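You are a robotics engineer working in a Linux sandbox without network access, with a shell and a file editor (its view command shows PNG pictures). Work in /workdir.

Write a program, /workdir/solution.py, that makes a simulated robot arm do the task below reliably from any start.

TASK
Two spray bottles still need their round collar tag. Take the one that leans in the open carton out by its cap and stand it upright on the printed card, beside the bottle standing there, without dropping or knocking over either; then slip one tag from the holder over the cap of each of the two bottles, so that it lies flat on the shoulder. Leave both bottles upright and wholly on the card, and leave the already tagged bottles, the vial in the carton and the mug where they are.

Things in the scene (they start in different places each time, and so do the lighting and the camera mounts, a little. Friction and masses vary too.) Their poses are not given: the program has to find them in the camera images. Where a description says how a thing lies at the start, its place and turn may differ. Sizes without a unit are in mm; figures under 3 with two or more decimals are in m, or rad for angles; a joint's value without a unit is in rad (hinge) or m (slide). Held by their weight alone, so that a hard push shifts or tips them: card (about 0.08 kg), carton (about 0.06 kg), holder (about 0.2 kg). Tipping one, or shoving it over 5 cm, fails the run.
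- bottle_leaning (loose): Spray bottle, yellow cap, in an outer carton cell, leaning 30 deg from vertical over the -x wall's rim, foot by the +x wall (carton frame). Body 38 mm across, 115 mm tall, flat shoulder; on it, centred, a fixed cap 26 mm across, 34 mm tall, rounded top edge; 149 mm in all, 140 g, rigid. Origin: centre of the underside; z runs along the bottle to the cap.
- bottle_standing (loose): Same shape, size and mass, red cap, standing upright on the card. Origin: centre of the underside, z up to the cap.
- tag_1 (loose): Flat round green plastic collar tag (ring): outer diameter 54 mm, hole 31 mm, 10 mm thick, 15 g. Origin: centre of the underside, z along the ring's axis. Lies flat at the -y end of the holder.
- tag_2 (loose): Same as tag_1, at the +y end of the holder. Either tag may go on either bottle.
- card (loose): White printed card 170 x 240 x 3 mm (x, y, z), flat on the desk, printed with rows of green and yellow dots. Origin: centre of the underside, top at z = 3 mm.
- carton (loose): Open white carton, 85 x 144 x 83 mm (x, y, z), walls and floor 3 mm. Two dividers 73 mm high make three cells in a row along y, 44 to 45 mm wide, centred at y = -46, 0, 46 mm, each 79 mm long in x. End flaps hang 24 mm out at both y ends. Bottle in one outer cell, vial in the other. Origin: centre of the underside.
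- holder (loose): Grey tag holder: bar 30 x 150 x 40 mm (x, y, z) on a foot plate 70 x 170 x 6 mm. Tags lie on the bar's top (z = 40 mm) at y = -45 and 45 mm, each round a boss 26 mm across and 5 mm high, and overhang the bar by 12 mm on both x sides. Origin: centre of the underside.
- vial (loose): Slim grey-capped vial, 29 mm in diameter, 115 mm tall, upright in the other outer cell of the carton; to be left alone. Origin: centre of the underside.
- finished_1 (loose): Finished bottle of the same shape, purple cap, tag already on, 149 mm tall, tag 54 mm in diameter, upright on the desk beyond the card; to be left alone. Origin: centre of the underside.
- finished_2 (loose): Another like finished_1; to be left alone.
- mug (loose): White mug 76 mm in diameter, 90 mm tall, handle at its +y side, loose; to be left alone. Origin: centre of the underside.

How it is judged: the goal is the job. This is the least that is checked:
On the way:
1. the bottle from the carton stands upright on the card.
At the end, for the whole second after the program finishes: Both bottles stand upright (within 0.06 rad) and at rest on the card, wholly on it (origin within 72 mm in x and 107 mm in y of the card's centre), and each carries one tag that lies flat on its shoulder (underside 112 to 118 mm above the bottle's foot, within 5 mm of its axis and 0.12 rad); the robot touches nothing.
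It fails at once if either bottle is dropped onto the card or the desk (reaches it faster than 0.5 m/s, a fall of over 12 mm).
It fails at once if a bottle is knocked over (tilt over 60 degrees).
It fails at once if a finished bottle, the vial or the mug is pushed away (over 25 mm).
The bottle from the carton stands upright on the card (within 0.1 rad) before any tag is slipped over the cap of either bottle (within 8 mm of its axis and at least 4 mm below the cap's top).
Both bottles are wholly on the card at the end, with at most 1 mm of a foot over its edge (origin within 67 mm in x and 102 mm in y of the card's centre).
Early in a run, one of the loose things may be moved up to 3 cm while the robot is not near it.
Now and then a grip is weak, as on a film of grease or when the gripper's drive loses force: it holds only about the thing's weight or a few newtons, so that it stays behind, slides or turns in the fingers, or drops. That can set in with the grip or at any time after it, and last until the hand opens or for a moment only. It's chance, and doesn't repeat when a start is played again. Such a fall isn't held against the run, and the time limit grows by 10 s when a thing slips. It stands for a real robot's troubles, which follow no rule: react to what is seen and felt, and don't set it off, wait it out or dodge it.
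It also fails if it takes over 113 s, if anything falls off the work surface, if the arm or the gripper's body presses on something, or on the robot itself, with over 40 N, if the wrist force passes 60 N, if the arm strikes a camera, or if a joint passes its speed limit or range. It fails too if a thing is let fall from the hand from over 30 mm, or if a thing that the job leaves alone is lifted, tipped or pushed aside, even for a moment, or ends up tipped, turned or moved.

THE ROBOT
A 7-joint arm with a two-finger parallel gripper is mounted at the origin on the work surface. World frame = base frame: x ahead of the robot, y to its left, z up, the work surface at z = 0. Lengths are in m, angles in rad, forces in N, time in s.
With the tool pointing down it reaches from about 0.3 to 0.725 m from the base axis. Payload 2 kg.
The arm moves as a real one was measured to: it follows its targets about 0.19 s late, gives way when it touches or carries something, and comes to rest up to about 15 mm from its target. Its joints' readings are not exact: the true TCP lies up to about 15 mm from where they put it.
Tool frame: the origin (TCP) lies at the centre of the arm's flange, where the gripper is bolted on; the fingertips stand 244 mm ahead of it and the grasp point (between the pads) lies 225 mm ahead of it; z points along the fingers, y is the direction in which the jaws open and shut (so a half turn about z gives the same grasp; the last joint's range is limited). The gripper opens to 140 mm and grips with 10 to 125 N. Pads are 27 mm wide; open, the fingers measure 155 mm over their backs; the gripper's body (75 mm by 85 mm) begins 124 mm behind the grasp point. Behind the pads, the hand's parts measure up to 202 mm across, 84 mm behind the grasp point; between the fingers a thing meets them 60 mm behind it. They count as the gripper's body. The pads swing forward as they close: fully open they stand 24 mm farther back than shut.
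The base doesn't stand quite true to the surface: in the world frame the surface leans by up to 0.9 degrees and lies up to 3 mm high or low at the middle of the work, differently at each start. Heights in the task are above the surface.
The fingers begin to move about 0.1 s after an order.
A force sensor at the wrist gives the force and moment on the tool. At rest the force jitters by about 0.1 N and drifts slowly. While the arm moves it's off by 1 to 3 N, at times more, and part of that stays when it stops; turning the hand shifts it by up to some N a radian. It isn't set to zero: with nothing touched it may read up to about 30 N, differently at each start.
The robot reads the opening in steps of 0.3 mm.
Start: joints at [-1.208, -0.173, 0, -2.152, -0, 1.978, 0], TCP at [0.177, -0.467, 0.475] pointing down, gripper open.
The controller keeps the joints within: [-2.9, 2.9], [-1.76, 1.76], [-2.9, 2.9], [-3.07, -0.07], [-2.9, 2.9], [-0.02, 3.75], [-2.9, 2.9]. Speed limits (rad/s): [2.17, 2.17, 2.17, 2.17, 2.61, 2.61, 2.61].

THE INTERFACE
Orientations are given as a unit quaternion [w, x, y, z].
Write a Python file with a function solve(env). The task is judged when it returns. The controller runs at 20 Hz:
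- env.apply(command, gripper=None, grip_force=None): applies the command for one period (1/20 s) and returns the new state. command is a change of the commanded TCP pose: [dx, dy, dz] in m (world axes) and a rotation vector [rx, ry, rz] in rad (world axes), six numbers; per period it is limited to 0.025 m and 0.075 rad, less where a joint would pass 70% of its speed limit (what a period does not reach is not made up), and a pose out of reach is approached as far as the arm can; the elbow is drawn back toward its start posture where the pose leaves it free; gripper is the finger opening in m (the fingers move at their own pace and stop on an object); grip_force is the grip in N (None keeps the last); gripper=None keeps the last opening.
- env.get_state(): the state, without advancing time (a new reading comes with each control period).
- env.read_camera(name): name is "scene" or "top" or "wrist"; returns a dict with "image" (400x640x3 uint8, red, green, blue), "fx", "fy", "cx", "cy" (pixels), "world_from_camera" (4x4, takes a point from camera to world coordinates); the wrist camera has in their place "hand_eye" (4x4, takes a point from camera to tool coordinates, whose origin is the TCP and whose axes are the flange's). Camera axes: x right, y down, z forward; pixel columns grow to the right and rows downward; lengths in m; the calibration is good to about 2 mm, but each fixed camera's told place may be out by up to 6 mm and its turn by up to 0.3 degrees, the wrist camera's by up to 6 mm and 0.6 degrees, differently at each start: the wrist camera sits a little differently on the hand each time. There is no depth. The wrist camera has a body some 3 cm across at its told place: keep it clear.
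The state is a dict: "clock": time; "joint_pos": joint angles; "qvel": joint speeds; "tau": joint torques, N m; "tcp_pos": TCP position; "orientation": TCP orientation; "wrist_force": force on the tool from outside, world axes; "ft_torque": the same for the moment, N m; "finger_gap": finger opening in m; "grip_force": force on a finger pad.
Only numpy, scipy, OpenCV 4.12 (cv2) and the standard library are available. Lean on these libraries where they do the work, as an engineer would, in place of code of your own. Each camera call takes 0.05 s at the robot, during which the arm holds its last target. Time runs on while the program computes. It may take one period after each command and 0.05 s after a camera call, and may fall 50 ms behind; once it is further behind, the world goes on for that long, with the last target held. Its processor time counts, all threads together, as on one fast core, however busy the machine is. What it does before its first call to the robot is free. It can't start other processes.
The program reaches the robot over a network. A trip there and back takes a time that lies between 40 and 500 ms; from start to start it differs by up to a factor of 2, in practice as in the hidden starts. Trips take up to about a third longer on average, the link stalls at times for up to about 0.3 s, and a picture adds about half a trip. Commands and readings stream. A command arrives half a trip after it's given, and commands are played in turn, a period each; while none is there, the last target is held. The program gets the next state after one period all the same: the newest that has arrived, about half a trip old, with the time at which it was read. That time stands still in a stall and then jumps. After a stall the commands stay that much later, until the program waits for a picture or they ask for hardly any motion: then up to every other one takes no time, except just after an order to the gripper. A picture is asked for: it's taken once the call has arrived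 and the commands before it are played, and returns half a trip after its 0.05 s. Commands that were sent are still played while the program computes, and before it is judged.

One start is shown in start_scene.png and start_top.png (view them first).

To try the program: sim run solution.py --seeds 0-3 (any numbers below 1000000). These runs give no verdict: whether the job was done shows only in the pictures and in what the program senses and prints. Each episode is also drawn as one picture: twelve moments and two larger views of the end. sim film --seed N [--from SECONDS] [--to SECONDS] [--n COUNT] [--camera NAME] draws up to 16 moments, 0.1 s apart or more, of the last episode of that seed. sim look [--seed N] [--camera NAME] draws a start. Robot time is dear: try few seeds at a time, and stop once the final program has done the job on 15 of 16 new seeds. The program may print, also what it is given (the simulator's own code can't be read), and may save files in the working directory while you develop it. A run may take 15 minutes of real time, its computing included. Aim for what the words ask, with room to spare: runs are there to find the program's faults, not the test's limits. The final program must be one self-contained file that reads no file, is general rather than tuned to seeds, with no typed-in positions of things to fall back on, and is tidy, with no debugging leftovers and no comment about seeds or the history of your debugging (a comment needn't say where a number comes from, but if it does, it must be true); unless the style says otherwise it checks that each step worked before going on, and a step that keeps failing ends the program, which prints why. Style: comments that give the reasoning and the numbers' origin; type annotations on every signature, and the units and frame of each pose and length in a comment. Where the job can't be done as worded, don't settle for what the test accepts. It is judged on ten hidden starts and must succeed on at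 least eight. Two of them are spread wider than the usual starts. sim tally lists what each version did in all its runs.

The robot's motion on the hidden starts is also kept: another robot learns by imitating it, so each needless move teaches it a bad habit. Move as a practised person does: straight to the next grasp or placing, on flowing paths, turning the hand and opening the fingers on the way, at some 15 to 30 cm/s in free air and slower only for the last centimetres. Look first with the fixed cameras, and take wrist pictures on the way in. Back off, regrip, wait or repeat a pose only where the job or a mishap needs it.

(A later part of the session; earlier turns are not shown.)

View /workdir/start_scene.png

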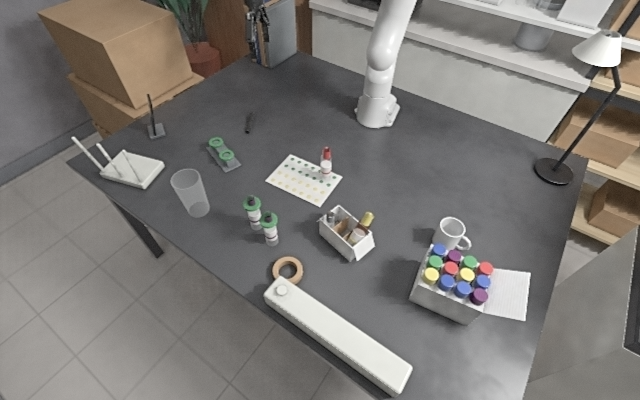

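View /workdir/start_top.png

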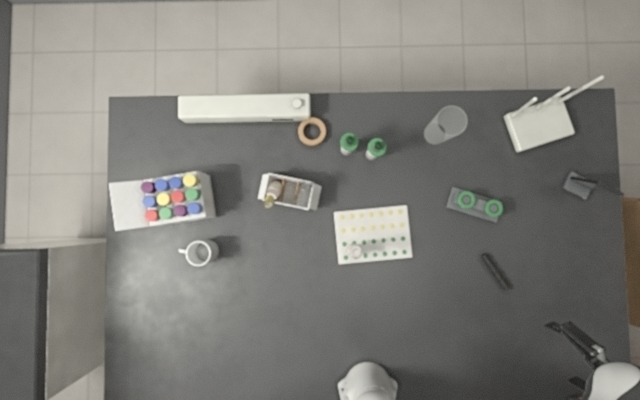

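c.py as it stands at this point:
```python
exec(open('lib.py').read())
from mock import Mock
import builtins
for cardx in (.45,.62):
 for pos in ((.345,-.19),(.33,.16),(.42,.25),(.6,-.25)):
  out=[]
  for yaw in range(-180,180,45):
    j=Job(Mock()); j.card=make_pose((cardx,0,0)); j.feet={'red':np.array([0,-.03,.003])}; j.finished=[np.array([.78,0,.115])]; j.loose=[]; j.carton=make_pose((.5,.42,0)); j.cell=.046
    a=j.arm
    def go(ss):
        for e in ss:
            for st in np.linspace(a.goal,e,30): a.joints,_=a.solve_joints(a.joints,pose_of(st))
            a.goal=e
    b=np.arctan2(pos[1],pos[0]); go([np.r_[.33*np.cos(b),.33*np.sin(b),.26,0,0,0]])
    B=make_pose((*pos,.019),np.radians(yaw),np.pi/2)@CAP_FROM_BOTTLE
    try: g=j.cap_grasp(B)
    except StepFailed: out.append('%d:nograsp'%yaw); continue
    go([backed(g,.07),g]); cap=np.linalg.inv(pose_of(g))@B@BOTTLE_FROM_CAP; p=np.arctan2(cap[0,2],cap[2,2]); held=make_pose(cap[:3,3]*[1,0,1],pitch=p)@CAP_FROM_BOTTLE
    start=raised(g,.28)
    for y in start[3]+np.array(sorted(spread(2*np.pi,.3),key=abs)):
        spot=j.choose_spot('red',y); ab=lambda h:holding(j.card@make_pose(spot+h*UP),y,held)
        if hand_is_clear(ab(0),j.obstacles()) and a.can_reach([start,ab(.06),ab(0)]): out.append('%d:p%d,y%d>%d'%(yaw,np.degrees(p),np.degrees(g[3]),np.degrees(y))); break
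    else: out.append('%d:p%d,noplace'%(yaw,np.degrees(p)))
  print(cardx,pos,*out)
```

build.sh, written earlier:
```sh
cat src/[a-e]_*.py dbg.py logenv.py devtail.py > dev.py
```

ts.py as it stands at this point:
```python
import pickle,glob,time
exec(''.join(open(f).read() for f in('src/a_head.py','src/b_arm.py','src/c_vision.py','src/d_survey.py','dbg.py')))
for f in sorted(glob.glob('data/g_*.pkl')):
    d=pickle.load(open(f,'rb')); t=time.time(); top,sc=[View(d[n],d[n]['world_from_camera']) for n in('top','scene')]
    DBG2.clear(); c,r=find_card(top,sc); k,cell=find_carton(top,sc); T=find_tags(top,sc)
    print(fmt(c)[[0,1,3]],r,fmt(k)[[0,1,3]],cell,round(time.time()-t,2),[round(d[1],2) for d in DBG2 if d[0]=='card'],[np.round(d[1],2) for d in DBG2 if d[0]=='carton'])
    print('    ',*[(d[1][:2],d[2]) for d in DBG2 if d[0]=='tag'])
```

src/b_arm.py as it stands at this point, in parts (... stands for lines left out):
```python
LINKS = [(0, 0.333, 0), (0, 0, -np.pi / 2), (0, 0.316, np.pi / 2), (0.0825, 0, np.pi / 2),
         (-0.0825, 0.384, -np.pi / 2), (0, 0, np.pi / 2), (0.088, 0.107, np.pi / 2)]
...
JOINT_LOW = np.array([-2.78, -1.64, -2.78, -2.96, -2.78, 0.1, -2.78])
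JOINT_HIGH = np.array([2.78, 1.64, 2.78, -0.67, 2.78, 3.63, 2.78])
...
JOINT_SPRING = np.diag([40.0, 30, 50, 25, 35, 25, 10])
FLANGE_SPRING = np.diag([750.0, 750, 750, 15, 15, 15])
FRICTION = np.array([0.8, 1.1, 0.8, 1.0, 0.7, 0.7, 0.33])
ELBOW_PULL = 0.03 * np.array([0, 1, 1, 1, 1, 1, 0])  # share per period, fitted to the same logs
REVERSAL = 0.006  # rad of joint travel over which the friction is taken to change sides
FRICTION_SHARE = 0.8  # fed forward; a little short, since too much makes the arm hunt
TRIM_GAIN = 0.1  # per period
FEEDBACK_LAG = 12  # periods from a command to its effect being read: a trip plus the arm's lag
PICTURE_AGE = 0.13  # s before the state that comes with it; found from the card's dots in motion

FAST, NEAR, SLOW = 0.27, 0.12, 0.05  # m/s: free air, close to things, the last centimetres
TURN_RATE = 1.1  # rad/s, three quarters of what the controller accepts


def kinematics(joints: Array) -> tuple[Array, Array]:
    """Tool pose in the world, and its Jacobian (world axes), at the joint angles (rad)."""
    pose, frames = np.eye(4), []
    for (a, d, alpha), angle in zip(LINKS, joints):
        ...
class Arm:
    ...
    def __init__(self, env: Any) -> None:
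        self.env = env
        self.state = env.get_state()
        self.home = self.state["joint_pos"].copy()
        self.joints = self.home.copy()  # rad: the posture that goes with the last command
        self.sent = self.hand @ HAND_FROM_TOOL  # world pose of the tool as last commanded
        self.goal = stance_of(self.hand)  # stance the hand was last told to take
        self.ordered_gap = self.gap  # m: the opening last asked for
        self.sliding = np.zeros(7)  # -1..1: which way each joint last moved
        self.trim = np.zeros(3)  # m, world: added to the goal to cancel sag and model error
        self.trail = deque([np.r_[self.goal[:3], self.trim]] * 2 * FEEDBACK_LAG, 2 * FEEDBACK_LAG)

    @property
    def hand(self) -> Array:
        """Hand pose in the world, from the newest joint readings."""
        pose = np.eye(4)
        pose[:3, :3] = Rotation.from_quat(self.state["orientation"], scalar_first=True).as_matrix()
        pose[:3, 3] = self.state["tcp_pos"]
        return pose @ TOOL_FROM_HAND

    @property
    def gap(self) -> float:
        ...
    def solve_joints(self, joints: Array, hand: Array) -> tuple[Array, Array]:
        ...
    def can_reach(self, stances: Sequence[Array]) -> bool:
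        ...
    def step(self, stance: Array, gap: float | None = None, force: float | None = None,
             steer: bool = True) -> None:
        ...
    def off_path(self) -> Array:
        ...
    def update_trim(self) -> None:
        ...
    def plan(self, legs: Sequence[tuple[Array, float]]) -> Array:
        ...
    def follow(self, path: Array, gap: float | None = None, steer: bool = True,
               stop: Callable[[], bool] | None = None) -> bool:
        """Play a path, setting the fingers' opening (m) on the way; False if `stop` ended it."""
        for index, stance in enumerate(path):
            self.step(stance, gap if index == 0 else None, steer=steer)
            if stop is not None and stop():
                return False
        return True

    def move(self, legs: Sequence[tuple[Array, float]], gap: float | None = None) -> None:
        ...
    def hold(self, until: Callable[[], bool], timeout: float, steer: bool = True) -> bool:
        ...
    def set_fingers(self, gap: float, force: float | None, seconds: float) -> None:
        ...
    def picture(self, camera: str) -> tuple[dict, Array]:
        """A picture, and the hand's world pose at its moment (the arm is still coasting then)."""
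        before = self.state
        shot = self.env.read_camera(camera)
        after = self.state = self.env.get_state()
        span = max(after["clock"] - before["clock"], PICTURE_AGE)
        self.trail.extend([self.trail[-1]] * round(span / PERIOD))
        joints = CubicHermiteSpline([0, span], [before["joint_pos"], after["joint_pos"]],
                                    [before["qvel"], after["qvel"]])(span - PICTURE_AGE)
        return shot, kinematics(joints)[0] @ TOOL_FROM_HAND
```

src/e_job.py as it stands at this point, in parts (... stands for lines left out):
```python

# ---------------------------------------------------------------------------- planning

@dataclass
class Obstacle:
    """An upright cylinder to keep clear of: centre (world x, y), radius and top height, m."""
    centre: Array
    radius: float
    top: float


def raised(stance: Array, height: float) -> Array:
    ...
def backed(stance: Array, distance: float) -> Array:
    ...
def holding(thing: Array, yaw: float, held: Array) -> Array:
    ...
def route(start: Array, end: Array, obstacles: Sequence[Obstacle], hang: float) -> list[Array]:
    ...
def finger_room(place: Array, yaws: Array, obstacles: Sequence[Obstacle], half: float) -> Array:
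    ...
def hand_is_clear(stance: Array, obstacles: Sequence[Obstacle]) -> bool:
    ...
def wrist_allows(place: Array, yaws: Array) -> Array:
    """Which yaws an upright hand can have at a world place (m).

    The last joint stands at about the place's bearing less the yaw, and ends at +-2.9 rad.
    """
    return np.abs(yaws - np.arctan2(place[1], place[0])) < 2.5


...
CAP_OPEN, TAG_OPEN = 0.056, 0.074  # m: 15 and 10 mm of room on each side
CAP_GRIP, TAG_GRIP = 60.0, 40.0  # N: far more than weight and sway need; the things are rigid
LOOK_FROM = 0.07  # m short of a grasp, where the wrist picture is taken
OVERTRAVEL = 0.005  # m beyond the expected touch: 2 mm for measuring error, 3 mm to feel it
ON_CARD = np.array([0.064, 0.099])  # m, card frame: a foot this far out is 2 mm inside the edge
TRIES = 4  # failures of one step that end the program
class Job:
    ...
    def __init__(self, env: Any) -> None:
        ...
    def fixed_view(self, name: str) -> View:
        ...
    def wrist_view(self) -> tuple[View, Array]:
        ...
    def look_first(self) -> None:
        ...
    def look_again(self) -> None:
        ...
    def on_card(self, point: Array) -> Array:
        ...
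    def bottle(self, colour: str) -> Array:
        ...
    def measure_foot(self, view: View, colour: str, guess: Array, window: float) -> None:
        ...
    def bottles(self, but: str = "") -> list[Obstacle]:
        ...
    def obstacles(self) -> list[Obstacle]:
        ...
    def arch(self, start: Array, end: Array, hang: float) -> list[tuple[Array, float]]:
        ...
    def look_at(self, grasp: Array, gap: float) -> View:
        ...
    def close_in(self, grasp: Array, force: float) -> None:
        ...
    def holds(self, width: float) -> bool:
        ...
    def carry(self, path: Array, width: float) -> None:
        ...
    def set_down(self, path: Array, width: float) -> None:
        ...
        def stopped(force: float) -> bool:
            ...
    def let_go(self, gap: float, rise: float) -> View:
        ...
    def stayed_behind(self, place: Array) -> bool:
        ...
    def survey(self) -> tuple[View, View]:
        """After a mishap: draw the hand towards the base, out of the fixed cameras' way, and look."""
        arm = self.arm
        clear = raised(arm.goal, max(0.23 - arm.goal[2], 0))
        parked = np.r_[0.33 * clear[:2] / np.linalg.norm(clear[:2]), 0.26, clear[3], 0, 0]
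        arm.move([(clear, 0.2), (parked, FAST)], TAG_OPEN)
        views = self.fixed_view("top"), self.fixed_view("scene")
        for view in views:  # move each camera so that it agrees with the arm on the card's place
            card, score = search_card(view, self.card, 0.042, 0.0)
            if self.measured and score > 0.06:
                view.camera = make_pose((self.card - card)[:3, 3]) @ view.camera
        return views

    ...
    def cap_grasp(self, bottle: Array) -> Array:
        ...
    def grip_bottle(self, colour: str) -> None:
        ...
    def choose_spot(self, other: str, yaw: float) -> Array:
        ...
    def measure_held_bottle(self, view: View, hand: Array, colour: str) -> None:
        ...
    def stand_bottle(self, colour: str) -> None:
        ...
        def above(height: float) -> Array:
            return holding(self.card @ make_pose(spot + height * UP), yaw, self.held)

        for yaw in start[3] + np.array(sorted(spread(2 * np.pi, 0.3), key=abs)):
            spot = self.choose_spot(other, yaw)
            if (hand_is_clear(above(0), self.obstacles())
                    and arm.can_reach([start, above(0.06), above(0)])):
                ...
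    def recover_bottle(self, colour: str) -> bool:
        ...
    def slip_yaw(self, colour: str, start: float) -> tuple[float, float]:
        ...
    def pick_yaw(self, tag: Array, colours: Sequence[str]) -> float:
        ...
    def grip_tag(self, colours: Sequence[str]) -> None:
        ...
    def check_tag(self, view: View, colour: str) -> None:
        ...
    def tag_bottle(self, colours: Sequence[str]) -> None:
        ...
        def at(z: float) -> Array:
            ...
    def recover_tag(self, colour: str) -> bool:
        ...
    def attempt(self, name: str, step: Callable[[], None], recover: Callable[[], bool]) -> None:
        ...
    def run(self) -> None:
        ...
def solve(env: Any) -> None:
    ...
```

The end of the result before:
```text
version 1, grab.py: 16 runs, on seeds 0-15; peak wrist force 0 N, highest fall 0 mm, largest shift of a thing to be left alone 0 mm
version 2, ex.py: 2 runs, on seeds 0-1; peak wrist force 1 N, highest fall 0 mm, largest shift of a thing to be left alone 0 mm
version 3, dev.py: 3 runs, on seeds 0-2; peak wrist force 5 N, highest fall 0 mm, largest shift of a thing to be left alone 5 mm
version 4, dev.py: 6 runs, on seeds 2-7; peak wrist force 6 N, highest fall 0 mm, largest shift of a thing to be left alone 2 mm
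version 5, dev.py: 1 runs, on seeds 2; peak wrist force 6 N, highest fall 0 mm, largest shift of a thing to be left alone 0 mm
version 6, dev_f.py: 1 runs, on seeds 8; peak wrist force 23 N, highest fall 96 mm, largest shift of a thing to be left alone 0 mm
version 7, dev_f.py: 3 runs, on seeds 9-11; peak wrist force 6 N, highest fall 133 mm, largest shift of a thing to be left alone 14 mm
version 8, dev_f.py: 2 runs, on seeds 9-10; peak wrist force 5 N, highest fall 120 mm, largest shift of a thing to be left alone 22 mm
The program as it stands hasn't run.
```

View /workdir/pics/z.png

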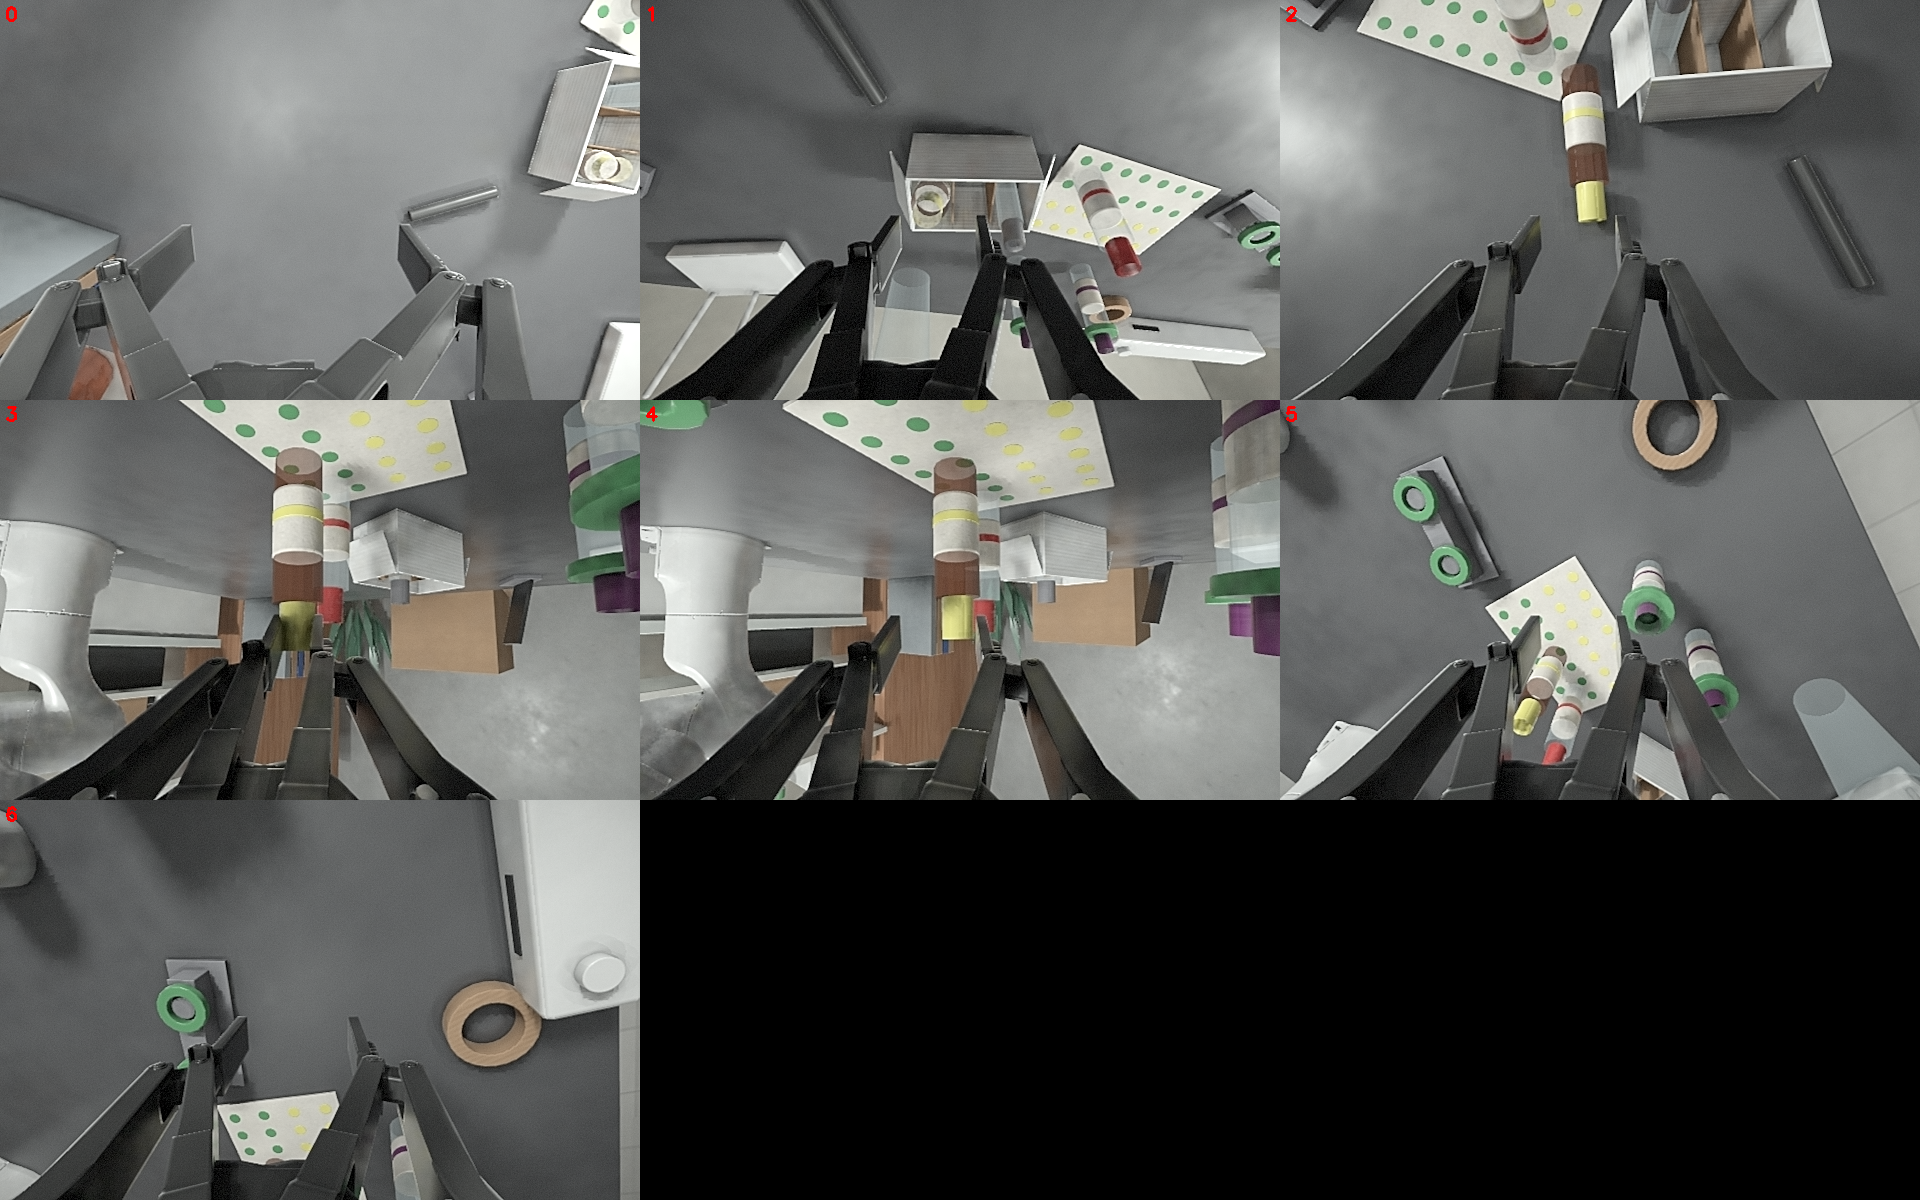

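```bash
cd /workdir; cat > c.py <<'E'
exec(open('lib.py').read())
L=pickle.load(open('data/r_1799220835753.pkl','rb')); T=hand_of(L[0][4])@HAND_FROM_TOOL; k=0
for l in L:
    if l[0]=='a':
        c=np.array(l[1]); T[:3,3]+=c[:3]; T[:3,:3]=cv2.Rodrigues(c[3:])[0]@T[:3,:3]; k+=1; s=l[3]
        if 17<s['clock']<30 and k%5==0: print(round(s['clock'],1),np.linalg.norm(c[:3]).round(3),np.linalg.norm(c[3:]).round(3),s['joint_pos'],s['qvel'],twist(hand_of(s)@HAND_FROM_TOOL,T))
    elif l[0]=='c': print('CAM',twist(hand_of(l[3])@HAND_FROM_TOOL,T)*1000)
E
python3 c.py
```

```text
CAM [-0.   -0.   -0.    0.01  0.   -0.  ]
CAM [-0.   -0.   -0.    0.01  0.    0.  ]
CAM [ 0.   -0.   -0.    0.01  0.    0.  ]
CAM [  3.08  -2.67   0.77 -10.89 -18.57  -2.36]
CAM [  1.41  -3.79  -1.73  -5.27 -10.06  -3.61]
CAM [-12.36   0.57  -1.79   5.98  -2.57   3.49]
CAM [-6.18  0.65 -0.28  6.56  1.17  4.9 ]
CAM [  0.93  -0.56  -0.61 -11.17  -9.96  -5.83]
17.2 0.01 0.001 [-0.63 -0.26 -0.06 -2.84  0.75  2.65  1.43] [-0.32 -0.6   0.14 -0.   -0.73 -0.55  0.68] [-0.01  0.    0.1  -0.01 -0.01 -0.02]
17.4 0.01 0.001 [-0.71 -0.41 -0.02 -2.83  0.6   2.49  1.57] [-0.24 -0.61  0.1   0.12 -0.47 -0.65  0.48] [-0.01  0.    0.1  -0.02  0.   -0.02]
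17.6 0.01 0.001 [-0.75 -0.53 -0.01 -2.79  0.51  2.35  1.67] [-0.13 -0.45  0.02  0.21 -0.31 -0.6   0.35] [-0.01  0.    0.1  -0.01  0.01 -0.02]
17.9 0.009 0.018 [-0.77 -0.63 -0.01 -2.72  0.45  2.2   1.75] [-0.06 -0.28 -0.    0.32 -0.2  -0.54  0.27] [ 0.01  0.01  0.09 -0.02  0.04 -0.  ]
18.2 0.014 0.037 [-0.78 -0.68 -0.01 -2.62  0.4   2.06  1.81] [-0.   -0.12  0.01  0.4  -0.19 -0.48  0.25] [ 0.06  0.03  0.05 -0.06  0.17  0.05]
18.4 0.014 0.037 [-0.77 -0.68  0.03 -2.52  0.34  1.96  1.89] [ 0.1   0.14  0.35  0.42 -0.32 -0.33  0.41] [ 0.1   0.06  0.03 -0.12  0.27  0.1 ]
18.7 0.014 0.037 [-0.73 -0.61  0.14 -2.41  0.24  1.88  2.01] [ 0.19  0.42  0.5   0.5  -0.45 -0.29  0.53] [ 0.1   0.06  0.01 -0.14  0.28  0.1 ]
18.9 0.014 0.038 [-0.69 -0.49  0.26 -2.28  0.13  1.8   2.13] [ 0.19  0.54  0.43  0.59 -0.52 -0.39  0.49] [ 0.1   0.07 -0.   -0.17  0.27  0.1 ]
19.2 0.014 0.038 [-0.63 -0.34  0.36 -2.11 -0.02  1.69  2.26] [ 0.25  0.65  0.4   0.66 -0.6  -0.51  0.5 ] [ 0.1   0.08 -0.02 -0.19  0.25  0.1 ]
19.4 0.014 0.038 [-0.56 -0.17  0.45 -1.95 -0.17  1.55  2.38] [ 0.39  0.78  0.3   0.73 -0.67 -0.64  0.48] [ 0.09  0.09 -0.03 -0.21  0.25  0.1 ]
19.7 0.013 0.043 [-0.42  0.05  0.5  -1.75 -0.35  1.36  2.49] [ 0.63  0.88  0.05  0.83 -0.67 -0.76  0.34] [ 0.08  0.08 -0.04 -0.22  0.23  0.11]
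19.9 0.013 0.038 [-0.27  0.26  0.49 -1.55 -0.5   1.19  2.54] [ 0.77  0.9  -0.14  0.91 -0.63 -0.79  0.1 ] [ 0.07  0.09 -0.06 -0.25  0.22  0.11]
20.1 0.012 0.011 [-0.05  0.49  0.42 -1.3  -0.66  0.99  2.53] [ 0.88  0.9  -0.41  1.   -0.61 -0.7  -0.25] [ 0.05  0.07 -0.07 -0.21  0.16  0.08]
20.4 0.013 0.0 [ 0.17  0.73  0.29 -1.03 -0.81  0.83  2.42] [ 0.75  0.85 -0.56  0.93 -0.39 -0.37 -0.43] [ 0.02  0.03 -0.1  -0.09  0.04  0.02]
20.7 0.006 0.0 [ 0.29  0.88  0.19 -0.92 -0.83  0.82  2.4 ] [ 0.2   0.38 -0.24 -0.    0.09  0.18  0.15] [ 0.   -0.   -0.08 -0.01 -0.01 -0.01]
20.9 0.001 0.004 [ 0.31  0.95  0.13 -0.94 -0.77  0.9   2.45] [ 0.03  0.19 -0.21 -0.15  0.26  0.33  0.2 ] [-0.   -0.   -0.04 -0.   -0.01 -0.01]
CAM [-0.93  2.52  2.51  3.46 -4.21  4.89]
21.5 0.003 0.023 [ 0.36  0.98  0.03 -0.97 -0.68  0.97  2.48] [ 0.02 -0.   -0.02  0.    0.01  0.    0.  ] [ 0.    0.   -0.   -0.01  0.02 -0.01]
21.8 0.007 0.02 [ 0.36  0.98  0.02 -0.97 -0.67  0.97  2.48] [ 0.07  0.01 -0.15  0.02  0.09 -0.   -0.05] [ 0.01  0.01 -0.03 -0.1   0.07  0.  ]
22.0 0.003 0.004 [ 0.4   1.04 -0.04 -0.91 -0.67  0.94  2.44] [ 0.22  0.47 -0.33  0.52  0.   -0.28 -0.26] [ 0.01  0.02 -0.04 -0.08  0.05  0.  ]
22.3 0.001 0.002 [ 0.45  1.2  -0.13 -0.74 -0.67  0.87  2.37] [ 0.13  0.59 -0.25  0.63  0.01 -0.16 -0.19] [ 0.    0.01 -0.02 -0.01 -0.    0.01]
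22.5 0.0 0.001 [ 0.47  1.28 -0.18 -0.64 -0.65  0.85  2.33] [ 0.07  0.13 -0.19  0.22  0.11 -0.04 -0.11] [ 0.    0.   -0.01  0.02 -0.01  0.  ]
22.8 0.002 0.015 [ 0.48  1.3  -0.22 -0.61 -0.62  0.85  2.32] [ 0.03  0.03 -0.13  0.03  0.11  0.01 -0.03] [-0.    0.01 -0.01  0.01  0.   -0.01]
23.0 0.006 0.003 [ 0.49  1.31 -0.25 -0.61 -0.59  0.85  2.32] [ 0.04  0.04 -0.13  0.03  0.11  0.    0.  ] [ 0.01  0.02  0.    0.01 -0.02  0.  ]
23.3 0.005 0.009 [ 0.51  1.35 -0.35 -0.55 -0.5   0.84  2.29] [ 0.19  0.2  -0.82  0.26  0.7  -0.   -0.19] [ 0.03  0.05  0.01 -0.   -0.    0.01]
CAM [ 39.28  18.94  -7.34 -10.31  27.96 -25.98]
23.9 0.003 0.033 [ 0.67  1.43 -0.83 -0.51 -0.1   0.84  2.18] [ 0.02  0.01 -0.04 -0.    0.06  0.    0.  ] [ 0.04  0.02 -0.01 -0.03  0.05 -0.02]
24.2 0.006 0.014 [ 0.67  1.43 -0.84 -0.51 -0.1   0.84  2.18] [ 0.    0.02 -0.04  0.    0.    0.   -0.04] [ 0.05  0.01  0.01 -0.03  0.03 -0.01]
24.4 0.01 0.025 [ 0.67  1.43 -0.86 -0.5  -0.11  0.84  2.15] [-0.06  0.    0.15  0.1  -0.28 -0.1  -0.09] [ 0.05  0.02  0.05  0.02  0.   -0.03]
24.7 0.013 0.067 [ 0.66  1.43 -0.82 -0.47 -0.18  0.81  2.13] [ 0.   -0.14 -0.04  0.02 -0.02 -0.06 -0.08] [ 0.01  0.01  0.09  0.17 -0.1  -0.03]
24.9 0.014 0.039 [ 0.6   1.42 -0.82 -0.33 -0.18  0.71  2.1 ] [-0.4   0.09  0.07  1.   -0.01 -0.55 -0.12] [-0.03 -0.01  0.09  0.29 -0.19 -0.  ]
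25.2 0.014 0.039 [ 0.52  1.41 -0.75 -0.14 -0.13  0.66  2.14] [-0.23 -0.15  0.32  0.4   0.27  0.    0.29] [-0.09 -0.04  0.09  0.33 -0.23 -0.01]
25.4 0.014 0.039 [ 0.47  1.35 -0.67 -0.09 -0.06  0.66  2.21] [-0.16 -0.33  0.3   0.1   0.32  0.01  0.28] [-0.14 -0.07  0.08  0.34 -0.26  0.01]
25.7 0.014 0.038 [ 0.43  1.27 -0.6  -0.08  0.02  0.69  2.27] [-0.19 -0.32  0.28  0.01  0.35  0.15  0.23] [-0.2  -0.1   0.05  0.34 -0.3   0.02]
25.9 0.014 0.039 [ 0.38  1.19 -0.54 -0.08  0.11  0.73  2.32] [-0.21 -0.27  0.23 -0.    0.36  0.17  0.15] [-0.26 -0.12  0.03  0.35 -0.34  0.04]
26.2 0.007 0.019 [ 0.32  1.13 -0.49 -0.08  0.21  0.77  2.35] [-0.23 -0.24  0.2  -0.    0.37  0.18  0.01] [-0.31 -0.13 -0.    0.3  -0.36  0.03]
CAM [-324.78 -101.57  -52.7   106.89 -287.92   -1.03]
CAM [-324.78 -102.08  -52.7   104.26 -287.73   -2.18]
27.5 0.002 0.004 [ 0.23  1.05 -0.41 -0.08  0.35  0.84  2.35] [ 0. -0.  0.  0. -0. -0.  0.] [-0.32 -0.1  -0.05  0.1  -0.28 -0.  ]
27.8 0.01 0.005 [ 0.23  1.05 -0.41 -0.08  0.35  0.84  2.35] [ 0.   -0.   -0.   -0.    0.    0.01  0.  ] [-0.32 -0.13 -0.07  0.09 -0.27 -0.  ]
28.0 0.014 0.001 [ 0.23  1.05 -0.42 -0.09  0.35  0.85  2.35] [ 0.   -0.11 -0.09 -0.35 -0.    0.28 -0.09] [-0.26 -0.14 -0.07  0.1  -0.27  0.01]
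28.2 0.011 0.001 [ 0.23  0.97 -0.36 -0.27  0.26  0.98  2.32] [-0.14 -0.28  0.83 -0.65 -0.8   0.42 -0.07] [-0.22 -0.14 -0.08  0.09 -0.24  0.03]
28.5 0.005 0.001 [ 0.17  0.95 -0.18 -0.36  0.11  1.06  2.31] [-0.22  0.    0.47 -0.26 -0.38  0.38 -0.08] [-0.21 -0.12 -0.07  0.07 -0.24  0.03]
28.8 0.001 0.0 [ 0.13  0.95 -0.11 -0.43  0.05  1.16  2.29] [-0.08  0.01  0.11 -0.22 -0.08  0.24 -0.05] [-0.23 -0.1  -0.06  0.07 -0.22  0.03]
CAM [-243.35 -106.01  -36.39   72.94 -217.8    16.07]
29.5 0.002 0.003 [ 0.15  0.88 -0.12 -0.63  0.05  1.29  2.27] [-0.   -0.05  0.   -0.06  0.    0.    0.  ] [-0.24 -0.1  -0.04  0.07 -0.22  0.02]
29.7 0.012 0.015 [ 0.15  0.87 -0.12 -0.64  0.05  1.29  2.27] [ 0.    0.   -0.   -0.01 -0.    0.    0.  ] [-0.24 -0.06 -0.05  0.07 -0.22  0.07]
30.0 0.013 0.02 [ 0.16  0.87 -0.12 -0.64  0.05  1.29  2.27] [ 0.1   0.02  0.09  0.02 -0.   -0.   -0.  ] [-0.24 -0.01 -0.06  0.08 -0.22  0.15]
CAM [-220.32  -91.69  -34.02  126.72 -175.18   26.36]
CAM [-254.9  -104.8   -18.49  133.26 -183.47   11.31]
CAM [-247.05 -101.76  -21.63  130.79 -178.64   10.97]
CAM [-246.84 -101.62  -20.96  140.28 -174.36   16.26]
CAM [-246.85 -101.63  -20.96  140.26 -174.31   16.26]
CAM [-246.85 -101.47  -21.    146.21 -171.78   17.32]
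CAM [-246.85 -101.47  -21.    146.2  -171.76   17.33]
```

```bash
cd /workdir; python3 - <<'E'
def sub(s,a,b):
    assert s.count(a)==1,(s.count(a),a); return s.replace(a,b)
s=open('src/b_arm.py').read()
a=s.index("        self.joints = self.home.copy()"); b=s.index("    @property\n    def hand")
s=s[:a]+'''        self.ordered_gap = self.gap  # m: the opening last asked for
        self.start_afresh()

    def start_afresh(self) -> None:
        """Take the arm's present pose to be the commanded one."""
        self.joints = self.state["joint_pos"].copy()  # rad: the posture of the last command
        self.sent = self.hand @ HAND_FROM_TOOL  # world pose of the tool as last commanded
        self.goal = stance_of(self.hand)  # stance the hand was last told to take
        self.sliding = np.zeros(7)  # -1..1: which way each joint last moved
        self.trim = np.zeros(3)  # m, world: added to the goal to cancel sag and model error
        # The recent goal positions and trims (m, world), one per period.
        self.trail = deque([np.r_[self.goal[:3], self.trim]] * 2 * FEEDBACK_LAG, 2 * FEEDBACK_LAG)

'''+s[b:]
s=sub(s,'''            self.step(stance, gap if index == 0 else None, steer=steer)
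''','''            # The controller drops whatever a period cannot reach, so take fast stretches in parts.
            joints, _ = self.solve_joints(self.joints, pose_of(stance + np.r_[self.trim, 0, 0, 0]))
            parts = int(np.clip(np.ceil(np.abs(joints - self.joints).max() / JOINT_STEP), 1, 4))
            for part in np.linspace(self.goal, stance, parts + 1)[1:]:
                self.step(part, gap if index == 0 else None, steer=steer)
''')
s=sub(s,"TURN_RATE = 1.1 ","JOINT_STEP = 0.065  # rad per period: 60 % of the slower joints' limit; the controller cuts at 70 %\nTURN_RATE = 1.1 ")
s=sub(s,'''        span = max(after''','''        if np.linalg.norm(self.hand[:3, 3] - self.goal[:3]) > 0.04:  # far more than lag and sag
            self.start_afresh()
            raise StepFailed("the arm did not get where it was sent")
        span = max(after''')
open('src/b_arm.py','w').write(s)
s=open('src/e_job.py').read()
s=sub(s,"arm.can_reach([start, above(0.06), above(0)])","arm.can_reach([start, above(0.06), above(0), backed(above(0), 0.07)])")
s=sub(s,'''        parked = np.r_[0.33 * clear[:2] / np.linalg.norm(clear[:2]), 0.26, clear[3], 0, 0]
''','''        bearing = np.arctan2(clear[1], clear[0])
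        parked = np.r_[0.33 * np.cos(bearing), 0.33 * np.sin(bearing), 0.26,
                       np.clip(clear[3], bearing - WRIST_RANGE, bearing + WRIST_RANGE), 0, 0]
''')
s=sub(s,'''    """Which yaws an upright hand can have at a world place (m).

    The last joint stands at about the place's bearing less the yaw, and ends at +-2.9 rad.
    """
    return np.abs(yaws - np.arctan2(place[1], place[0])) < 2.5''','''    """Which yaws an upright hand can have at a world place (m)."""
    return np.abs(yaws - np.arctan2(place[1], place[0])) < WRIST_RANGE''')
s=sub(s,'''@dataclass
class Obstacle''','''# Under an upright hand the last joint stands at about the place's bearing less the yaw. It ends
# at +-2.9 rad, and the elbow's swing adds up to 0.3.
WRIST_RANGE = 2.5


@dataclass
class Obstacle''')
open('src/e_job.py','w').write(s)
E
sh build.sh; mv data/r_* old/; sim run dev.py --seeds 100-107 | grep -v drawn | cut -c1-170; sim tally | tail -2
```

```text
seed 100: ran (36.18 s, 0.71 s of it while the program computed)
  peaks (forces smoothed over 0.04 s; joint_speed as a share of its limit): {'wrist_N': 5.73, 'joint_speed': 0.5}
  printed:
      cap [535.4 266.9   3.8   4.1  -0.6   0.4] [-42.5  46.1 125.8   0.  -30.6   0.1] [0.1  0.84]
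      grasp 7.0 [-0.44 -0.99 -1.41]
      held [-1.6 -0.1 -6.   0.   0.4  0. ] [0.23 0.55]
      foot red [ -0.78 -75.97   3.  ] [  1.26 -71.99   3.  ] [607.6 -40.    0.8  -6.9  -0.6  -0.8] [0.5  0.75]
      set down 12.7667 [ 0.02  3.15 -0.85] 2.8
      foot yellow [-4.   21.67  3.  ] [-5. 20.  3.] [608.  -40.    2.8  -6.9  -0.5  -0.8] [0.19 0.77]
      tag [ 531.1 -274.2   41.    -6.9   -0.3   -1.5] [ 541.   -270.46   40.8 ] -93.37004404943494 [0.23 0.96]
      grasp 18.0583 [-1.47  0.28 -0.01]
      held [-0.6  0.1 -5.9  0.  -1.9 -0.2] [0.21 0.74] [607.5 -40.6   0.9  -7.   -0.4  -0.9] -93.37700982997684 [-0.37 -1.02 -2.6 ]
      aligned 21.6667 0.0 [ 0.83 -0.49 17.64]
      set down 23.0833 [ 0.05 -0.54 -0.13] 9.0
      seated [ 1.1 -1.  -0.7 -0.1  1.5 -4.2] 24.5833 [0.19 0.89]
      tag [ 524.2 -364.2   42.    -7.    -0.4   -1.6] [ 538.74 -359.86   40.8 ] -93.37004404943494 [0.21 0.81]
      grasp 28.3 [0.47 0.04 0.  ]
      held [ 0.3 -0.1 -8.3 -0.   0.2 -0.8] [0.22 0.64] [607.3 -41.9  -1.1  -7.   -0.5  -1.2] -93.3814336121934 [ 0.43  0.04 -0.  ]
      aligned 31.7667 0.0 [-0.15 -1.02 15.54]
      set down 33.1833 [-0.38 -0.22 -0.72] 11.1
      seated [ 1.4 -1.8 -1.2  0.  -1.  -4.7] 34.7 [0.19 0.89]
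    Both bottles stand on the card, each with a tag flat on its shoulder.
    LOG data/r_1799221010976.pkl
seed 101: ran (37.33 s, 0.56 s of it while the program computed)
  peaks (forces smoothed over 0.04 s; joint_speed as a share of its limit): {'wrist_N': 5.7, 'joint_speed': 0.44}
  printed:
      cap [ 512.  -195.    -3.1   13.4   -0.8   -1.8] [-42.7 -46.4 126.6   0.  -30.5   0.2] [0.11 0.66]
      grasp 5.4167 [-0.92  0.47 -1.61]
      held [  0.4  -0.3 -10.6  -0.    0.2  -0.2] [0.2  0.57]
      foot red [ 52.79 -23.11   3.  ] [ 55.71 -17.12   3.  ] [538.   46.8  -0.6   1.3  -2.2  -1. ] [0.42 0.82]
      set down 11.8083 [-1.36 -1.77 -5.44] 1.6
      foot yellow [43.34 73.45  3.  ] [45. 75.  3.] [537.6  46.7  -1.5   1.3  -2.   -1. ] [0.15 0.89]
      tag [530.7 330.5  39.8   1.3  -2.   -1.2] [542.8  329.35  39.42] 106.65703201743347 [0.21 0.72]
      grasp 16.9417 [-0.51 -0.97 -0.  ]
      held [  4.2   0.  -10.8   0.   -1.3   0.4] [0.22 0.62] [535.3  45.1  -2.6   1.4  -1.5  -0.9] 100.8815669444692 [ 0.02 -5.7   2.83]
      aligned 20.5 0.97 [-0.82  1.25  1.45]
      set down 22.9417 [-0.09  0.1  -0.45] 15.2
      seated [ 2.1  0.5 -3.6 -0.1 -1.1  5.9] 24.4333 [0.2  0.85]
      tag [505.3 418.8  36.    1.4  -1.7  -0.6] [519.8  413.24  39.42] 96.91674950020948 [0.19 0.68]
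      grasp 28.2333 [ 0.82 -0.15  0.03]
      held [ 2.6  0.1 -8.6 -0.  -1.2 -0.3] [0.22 0.6 ] [536.5  46.1  -1.6   1.4  -1.9  -0.9] 96.8885363892842 [ 1.34 -1.05  3.69]
      aligned 31.9333 0.94 [-1.43  0.4   0.19]
      set down 34.375 [ 0.85  0.4  -1.12] 1.5
      seated [ 1.8 -0.3 -0.7 -0.2 -2.4  7.4] 35.875 [0.2  0.79]
    Both bottles stand on the card, each with a tag flat on its shoulder.
    LOG data/r_1799221010299.pkl
seed 102: ran (38.76 s, 0.45 s of it while the program computed)
  peaks (forces smoothed over 0.04 s; joint_speed as a share of its limit): {'wrist_N': 5.25, 'joint_speed': 0.37}
  printed:
      cap [ 682.9 -192.8   -1.5   20.5   -0.3    0. ] [-42.6  46.8 125.9   0.  -30.8   0.4] [0.16 0.83]
      grasp 6.4167 [-1.59  0.97 -0.68]
      held [ -2.5  -0.1 -11.2   0.    0.5  -0.4] [0.16 0.62]
      foot red [11.96 47.03  3.  ] [15.67 46.69  3.  ] [529.9  89.8  -2.5  -2.9  -1.1   0. ] [0.14 0.78]
      set down 12.1833 [ 0.26 -1.69 -2.59] 2.6
      foot yellow [ 45.71 -42.52   3.  ] [ 45. -40.   3.] [530.6  89.9   1.   -2.9  -1.2   0. ] [0.15 0.86]
      tag [585.5 311.1  40.6  -2.9  -1.1   0.3] [593.17 305.29  37.47] 93.04021733322966 [0.22 0.69]
      grasp 17.4583 [ 1.07 -0.4  -0.02]
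      held [ 2.4  0.3 -8.9  0.  -2.2 -0.5] [0.23 0.78] [528.3  88.2  -3.4  -2.9  -0.7  -0.1] 81.57877709107481 [-0.78 -3.51 -2.14]
      aligned 21.1417 1.09 [-0.9   0.95  1.17]
      set down 23.85 [ 2.03 -0.04 -0.63] 2.4
      seated [ 0.  -1.2 -1.2 -0.  -2.1  2.8] 25.5 [0.2 0.9]
      tag [563.1 397.8  44.9  -2.9  -1.   -0.2] [569.5  393.38  37.47] 102.78049985045365 [0.21 0.78]
      grasp 29.2083 [ 1.34 -0.58  0.  ]
      held [  4.3   0.2 -12.1   0.   -2.7  -0.1] [0.21 0.64] [530.2  89.2  -0.8  -2.9  -1.   -0. ] 102.77542487627791 [ 1.22 -3.14  6.78]
      aligned 32.6917 1.29 [-0.92  1.07  1.3 ]
      set down 35.5833 [ 0.21 -0.1  -1.28] 3.5
      seated [ 1.6 -2.1 -0.5 -0.  -0.3  3.5] 37.2583 [0.2  0.82]
    Both bottles stand on the card, each with a tag flat on its shoulder.
    LOG data/r_1799221008828.pkl
seed 103: ran (42.19 s, 0.63 s of it while the program computed)
  peaks (forces smoothed over 0.04 s; joint_speed as a share of its limit): {'wrist_N': 4.82, 'joint_speed': 0.41}
  printed:
      cap [641.6 189.5 -11.1   9.6   0.3   0.7] [-45.4  45.9 128.5  -0.  -31.7   0. ] [0.1  0.75]
      grasp 8.1833 [ 0.34 -0.53 -2.61]
      held [-5.9  0.   5.   0.   2.9 -0.5] [0.22 0.8 ]
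      foot red [  3.19 -39.72   3.  ] [  4. -38.   3.] [ 604.8 -122.5   -0.3    4.5   -1.2   -1.1] [0.25 0.8 ]
      set down 13.2917 [-11.08   3.46  45.02] -0.1
    Standing the bottle: it slipped out of the fingers; trying again.
      found [581.1 -67.1 132.    0.    0.    0. ] ('stray', array([0.44]))
      foot yellow [-14.91  60.08   3.  ] [-19.38  57.12   3.  ] [ 605.4 -123.5    1.4    4.4   -1.4   -1.1] [0.1  0.62]
      tag [ 552.5 -339.    38.1    4.4   -1.5   -0.1] [ 567.17 -329.69   39.69] 81.02386512849486 [0.23 0.79]
      grasp 22.6833 [-0.58 -1.62  0.03]
      held [-0.2  0.2 -8.5 -0.  -1.5 -0.5] [0.21 0.75] [ 603.9 -121.7   -2.5    4.4   -1.1   -0.8] 81.00221767731118 [-0.09  1.24 -1.54]
      aligned 26.3833 0.0 [-0.19 -1.05 19.87]
      set down 27.9417 [ 1.3  -0.17  1.59] 3.3
      seated [ 1.8 -1.2  0.9 -0.2 -4.3  5.9] 29.5833 [0.19 0.89]
      tag [ 535.4 -429.5   37.5    4.5   -1.4    0.3] [ 550.38 -419.97   39.69] 81.02386512849486 [0.22 0.85]
      grasp 33.5083 [-0.27 -1.    0.02]
      held [ 0.5  0.  -8.8  0.  -3.7 -0.3] [0.22 0.76] [ 603.  -122.5   -3.6    4.4   -0.9   -0.9] 81.01316111585399 [-0.89 -0.32 -2.43]
      aligned 37.175 0.19 [-1.   -0.82 13.99]
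      set down 38.925 [ 0.08 -0.3   0.14] 7.9
      seated [-0.2 -1.8  0.4 -0.  -0.2  0.6] 40.6333 [0.18 0.82]
    Both bottles stand on the card, each with a tag flat on its shoulder.
    LOG data/r_1799221019783.pkl
    WEAK 9 [(9.2, 21.1, 36.3), (9.25, 20.4, 36.3), (9.31, 20.3, 36.3), (9.35, 20.3, 36.3), (9.4, 20.3, 36.3), (9.44, 20.3, 36.3), (9.5, 20.2, 36.3), (9.55, 20.1, 36.3), (
seed 104: ran (44.91 s, 0.62 s of it while the program computed)
  peaks (forces smoothed over 0.04 s; joint_speed as a share of its limit): {'wrist_N': 16.35, 'joint_speed': 0.51}
  printed:
      cap [536.3 261.8   3.1 -11.8  -0.2   0.8] [-42.4 -46.1 126.2   0.  -30.6   0.6] [0.11 0.85]
      grasp 7.3 [-0.12 -1.94 -0.15]
      held [-1.4 -0.4 -9.9 -0.   3.4  0.2] [0.23 0.61]
      foot red [45.17 48.84  3.  ] [49. 53.  3.] [654.8  65.8  -2.1  -5.5  -0.6  -0.3] [0.19 0.67]
      set down 13.4917 [-0.74  0.26 -3.29] 1.7
      foot yellow [ 30.63 -36.     3.  ] [ 30. -35.   3.] [654.4  66.3  -1.5  -5.5  -0.6  -0.1] [0.22 0.82]
      tag [ 530.  -287.4   37.2   -5.5   -0.5    0.7] [ 545.24 -277.38   37.91] 78.27319168941106 [0.21 0.68]
      grasp 20.1 [-0.98  0.57 -0.  ]
      held [ 2.7  0.2 -9.2  0.  -2.4 -0.1] [0.21 0.67] [655.2  66.   -0.4  -5.7  -0.5  -0.5] 78.27249722828455 [ 0.95 -1.67  3.48]
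      aligned 24.2833 0.25 [-1.22 -0.04 11.18]
      set down 26.1583 [ 1.45 -1.43 -1.13] 1.8
      seated [-0.7  0.5 -1.4 -0.1 -0.8  7.1] 27.9 [0.19 0.86]
      tag [ 510.2 -376.1   39.1   -5.6   -0.3   -0. ] [ 527.01 -365.19   37.91] 78.27319168941106 [0.21 0.57]
      grasp 32.3083 [-1.04 -0.21  0.01]
      held [  1.   -0.1 -10.8   0.   -1.2  -0.6] [0.2  0.76] [654.8  64.9  -2.5  -5.6  -0.1  -0.7] 78.26988037446814 [ 1.08 -1.48  0.12]
      aligned 36.5 0.25 [-1.29 -0.01 10.63]
      set down 39.05 [ 5.51 -0.23 31.21] 15.5
    Tagging the yellow-capped bottle: it met something on the way down; trying again.
    Tagging the yellow-capped bottle: the yellow cap is not where it should be; trying again.
    Tagging the yellow-capped bottle: the yellow cap is not where it should be; trying again.
    Stopped: Tagging the yellow-capped bottle failed 4 times; the yellow cap is not where it should be.
    LOG data/r_1799221122210.pkl
    WEAK 75 [(33.26, 3.8, 52.5), (33.7, 3.7, 52.5), (34.15, 3.7, 52.5), (34.6, 3.7, 52.5), (35.06, 3.7, 52.5), (36.03, 3.7, 52.5), (36.5, 3.7, 52.5), (36.95, 3.7, 52.5), 
seed 105: ran (37.75 s, 0.41 s of it while the program computed)
  peaks (forces smoothed over 0.04 s; joint_speed as a share of its limit): {'wrist_N': 5.49, 'joint_speed': 0.48}
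  printed:
      cap [ 464.4 -377.     3.7    8.1    0.7   -1.1] [-44.1  46.3 128.1   0.  -30.4   0.1] [0.13 0.65]
      grasp 5.5417 [-0.64  1.87 -0.24]
      held [  1.1  -0.6 -12.6   0.   -0.1  -0.3] [0.15 0.67]
      foot red [14.8  41.84  3.  ] [14. 42.  3.] [429.6  68.1   2.7   0.3  -0.5  -1.2] [0.27 0.75]
      set down 11.7917 [ 0.63 -0.45 -2.74] 2.6
      foot yellow [ 33.63 -44.04   3.  ] [ 35. -45.   3.] [432.   67.7   7.    0.3  -0.9  -0.8] [0.13 0.75]
      tag [558.5 309.5  44.    0.3  -1.1  -1.5] [566.24 305.81  42.7 ] -70.95096771986016 [0.23 0.97]
      grasp 18.1 [ 0.24  0.48 -0.  ]
      held [-1.9 -0.2 -9.1 -0.  -0.3  0.1] [0.23 0.79] [428.9  68.    3.6   0.5  -0.3  -0.8] -70.9627074360535 [-0.09 -1.41 -1.24]
      aligned 21.7917 0.23 [-0.86  0.33 13.95]
      set down 23.7167 [-0.18  0.   -1.36] 7.8
      seated [ 1.3 -2.3 -0.4 -0.1  3.  -2.1] 25.4917 [0.21 0.86]
      tag [527.7 394.9  42.2   0.3  -0.9  -2. ] [534.15 393.06  42.7 ] -70.95096771986016 [0.23 0.86]
      grasp 29.2667 [ 1.31 -0.02  0.02]
      held [-1.5 -0.3 -7.1 -0.  -0.7 -0.2] [0.22 0.86] [430.6  69.6   4.2   0.4  -0.5  -0.8] -65.2285018638292 [ 1.26 -0.69 -1.18]
      aligned 32.9417 0.13 [-0.8   0.91 15.41]
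      set down 34.6333 [ 0.17 -0.09 -0.88] 7.5
      seated [ 0.3 -1.3  0.9  0.2 -4.2 -5.7] 36.2417 [0.21 0.88]
    Both bottles stand on the card, each with a tag flat on its shoulder.
    LOG data/r_1799221105773.pkl
seed 106: ran (40.44 s, 0.57 s of it while the program computed)
  peaks (forces smoothed over 0.04 s; joint_speed as a share of its limit): {'wrist_N': 8.32, 'joint_speed': 0.5}
  printed:
      cap [582.2 290.2   5.7  -8.3  -1.3   1. ] [-43.   46.3 126.7   0.  -30.8  -0.1] [0.06 0.6 ]
      grasp 7.6917 [-0.25  1.36 -0.26]
      held [-0.8  0.1 -9.2 -0.  -0.4  0.6] [0.09 0.6 ]
      foot red [19.35 12.22  3.  ] [23.04 15.96  3.  ] [659.9 -25.3  -1.5  -1.   -1.3  -1.1] [0.08 0.74]
      set down 14.0917 [-0.88  0.17 -1.79] 16.7
      foot yellow [ 19.94 -76.42   3.  ] [ 20. -75.   3.] [659.7 -25.2   2.3  -1.   -1.3  -0.9] [0.12 0.72]
      tag [ 504.2 -264.6   36.9   -1.1   -0.8   -2.1] [ 519.19 -256.52   38.48] -97.91758621251066 [0.2  0.92]
      grasp 19.4417 [-1.43  0.79 -0.05]
      held [-0.7  0.2 -7.3  0.  -1.9 -0.6] [0.18 0.85] [659.2 -22.1   1.8  -1.1  -1.1  -0.3] -97.93695257127783 [-0.36  0.05  0.34]
      aligned 23.2167 0.12 [-0.62  0.03 15.35]
      set down 24.875 [ 0.19 -0.84 -1.43] 5.1
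      seated [ 1.5 -1.5  0.6 -0.   1.1 -0.9] 26.4917 [0.15 0.79]
      tag [ 491.2 -353.5   38.6   -1.1   -0.6   -1.1] [ 507.08 -346.54   38.48] -97.91758621251066 [0.18 0.92]
      grasp 30.3833 [-1.33  0.57 -0.03]
      held [  0.6   0.  -10.7   0.   -1.7  -0.2] [0.2  0.82] [659.7 -24.3  -0.6  -1.1  -1.1  -0.6] -97.92386437360736 [ 0.81 -0.44  0.41]
      aligned 34.0583 0.2 [-1.    0.14 13.64]
      creeping
      set down 37.2583 [-0.04 -0.87 -5.35] 21.8
      seated [ 1.2 -1.3 -0.4 -0.   0.3 -3. ] 38.9667 [0.18 0.88]
    Both bottles stand on the card, each with a tag flat on its shoulder.
    LOG data/r_1799221113315.pkl
    WEAK 108 [(31.33, 7.7, 52.1), (31.99, 7.7, 52.1), (32.64, 7.7, 52.1), (33.8, 7.7, 52.1), (34.45, 7.7, 52.1), (35.1, 7.8, 52.1), (35.74, 7.7, 52.1), (36.41, 7.7, 52.1)
seed 107: ran (61.91 s, 1.03 s of it while the program computed)
  peaks (forces smoothed over 0.04 s; joint_speed as a share of its limit): {'wrist_N': 6.97, 'joint_speed': 0.5}
  printed:
      cap [ 504.6 -362.     0.2   -5.4    0.8   -1.7] [-43.4 -45.8 127.    0.  -30.5  -0.1] [0.18 0.74]
      grasp 5.6417 [ 0.86  1.3  -0.84]
      held [ 4.1 -0.3 -8.9  0.  16.  -0.1] [0.25 0.46]
      foot red [-24.79  30.08   3.  ] [-17.67  36.69   3.  ] [631.5  44.   -0.2   3.3  -0.3  -1.5] [0.18 0.64]
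      set down 11.5083 [0.65 1.06 0.71] 5.0
    Standing the bottle: the yellow cap is not where it should be; trying again.
      found [ 460.8  -24.5   19.  -174.2   90.     0. ] ('stray', array([0.77, 0.77, 0.77, 0.76]))
      stray [ 460.8  -24.5   19.  -174.2   90.     0. ] [ 457.3  -18.2   25.1 -177.7   89.6    0.1] [0.32 1.  ]
      grasp 23.5 [0.52 1.71 0.19]
      held [  2.3  -0.8 -13.1  -0.  -73.5   0.1] [0.35 0.62]
      creeping
      set down 31.725 [ 0.37  0.58 -9.16] 3.0
    Standing the bottle: only 6 of the card's dots are in sight; trying again.
      found [687.3  13.5 132.    0.    0.    0. ] ('stray', array([0.37]))
      foot yellow [ 53.68 -35.58   3.  ] [ 53.88 -37.29   3.  ] [633.   46.1   1.    3.1  -0.6  -0.9] [0.18 0.59]
      tag [514.4 251.7  42.7   3.    0.   -1.4] [521.77 245.02  39.82] -77.8152581375319 [0.24 0.86]
      grasp 41.9083 [-0.58 -0.49  0.  ]
      held [ -1.4  -0.4 -12.3  -0.   -0.   -0.2] [0.23 0.75] [630.8  45.    0.9   3.2  -0.3  -1.2] -77.822514660647 [-0.7  -1.22  5.62]
      aligned 45.4167 0.26 [-1.11  0.02 10.55]
      creeping
      set down 48.3083 [ 1.05  1.89 -0.77] 2.1
      seated [ 2.2 -0.7 -1.9  0.  -0.5 -2.7] 49.8583 [0.21 0.88]
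      tag [497.3 340.7  40.8   3.2  -0.1  -1.6] [506.15 331.26  39.82] -77.8152581375319 [0.24 0.88]
      grasp 53.5167 [-0.86 -0.64  0.01]
      held [-1.8 -0.3 -7.4  0.  -1.   0.1] [0.22 0.75] [631.7  47.    2.    3.3  -0.2  -0.8] -83.54784723587417 [ 1.49 -1.29  0.44]
      aligned 56.95 0.24 [-0.2   0.54  9.86]
      set down 58.6917 [-0.06  0.59 -0.12] 3.7
      seated [ 1.3 -1.8 -0.3 -0.1  0.9 -6.2] 60.3917 [0.2  0.86]
    Both bottles stand on the card, each with a tag flat on its shoulder.
    LOG data/r_1799221158874.pkl
8 run
version 9, dev.py: 8 runs, on seeds 100-107; peak wrist force 16 N, highest fall 43 mm, largest shift of a thing to be left alone 2 mm
The program as it stands hasn't run.
```

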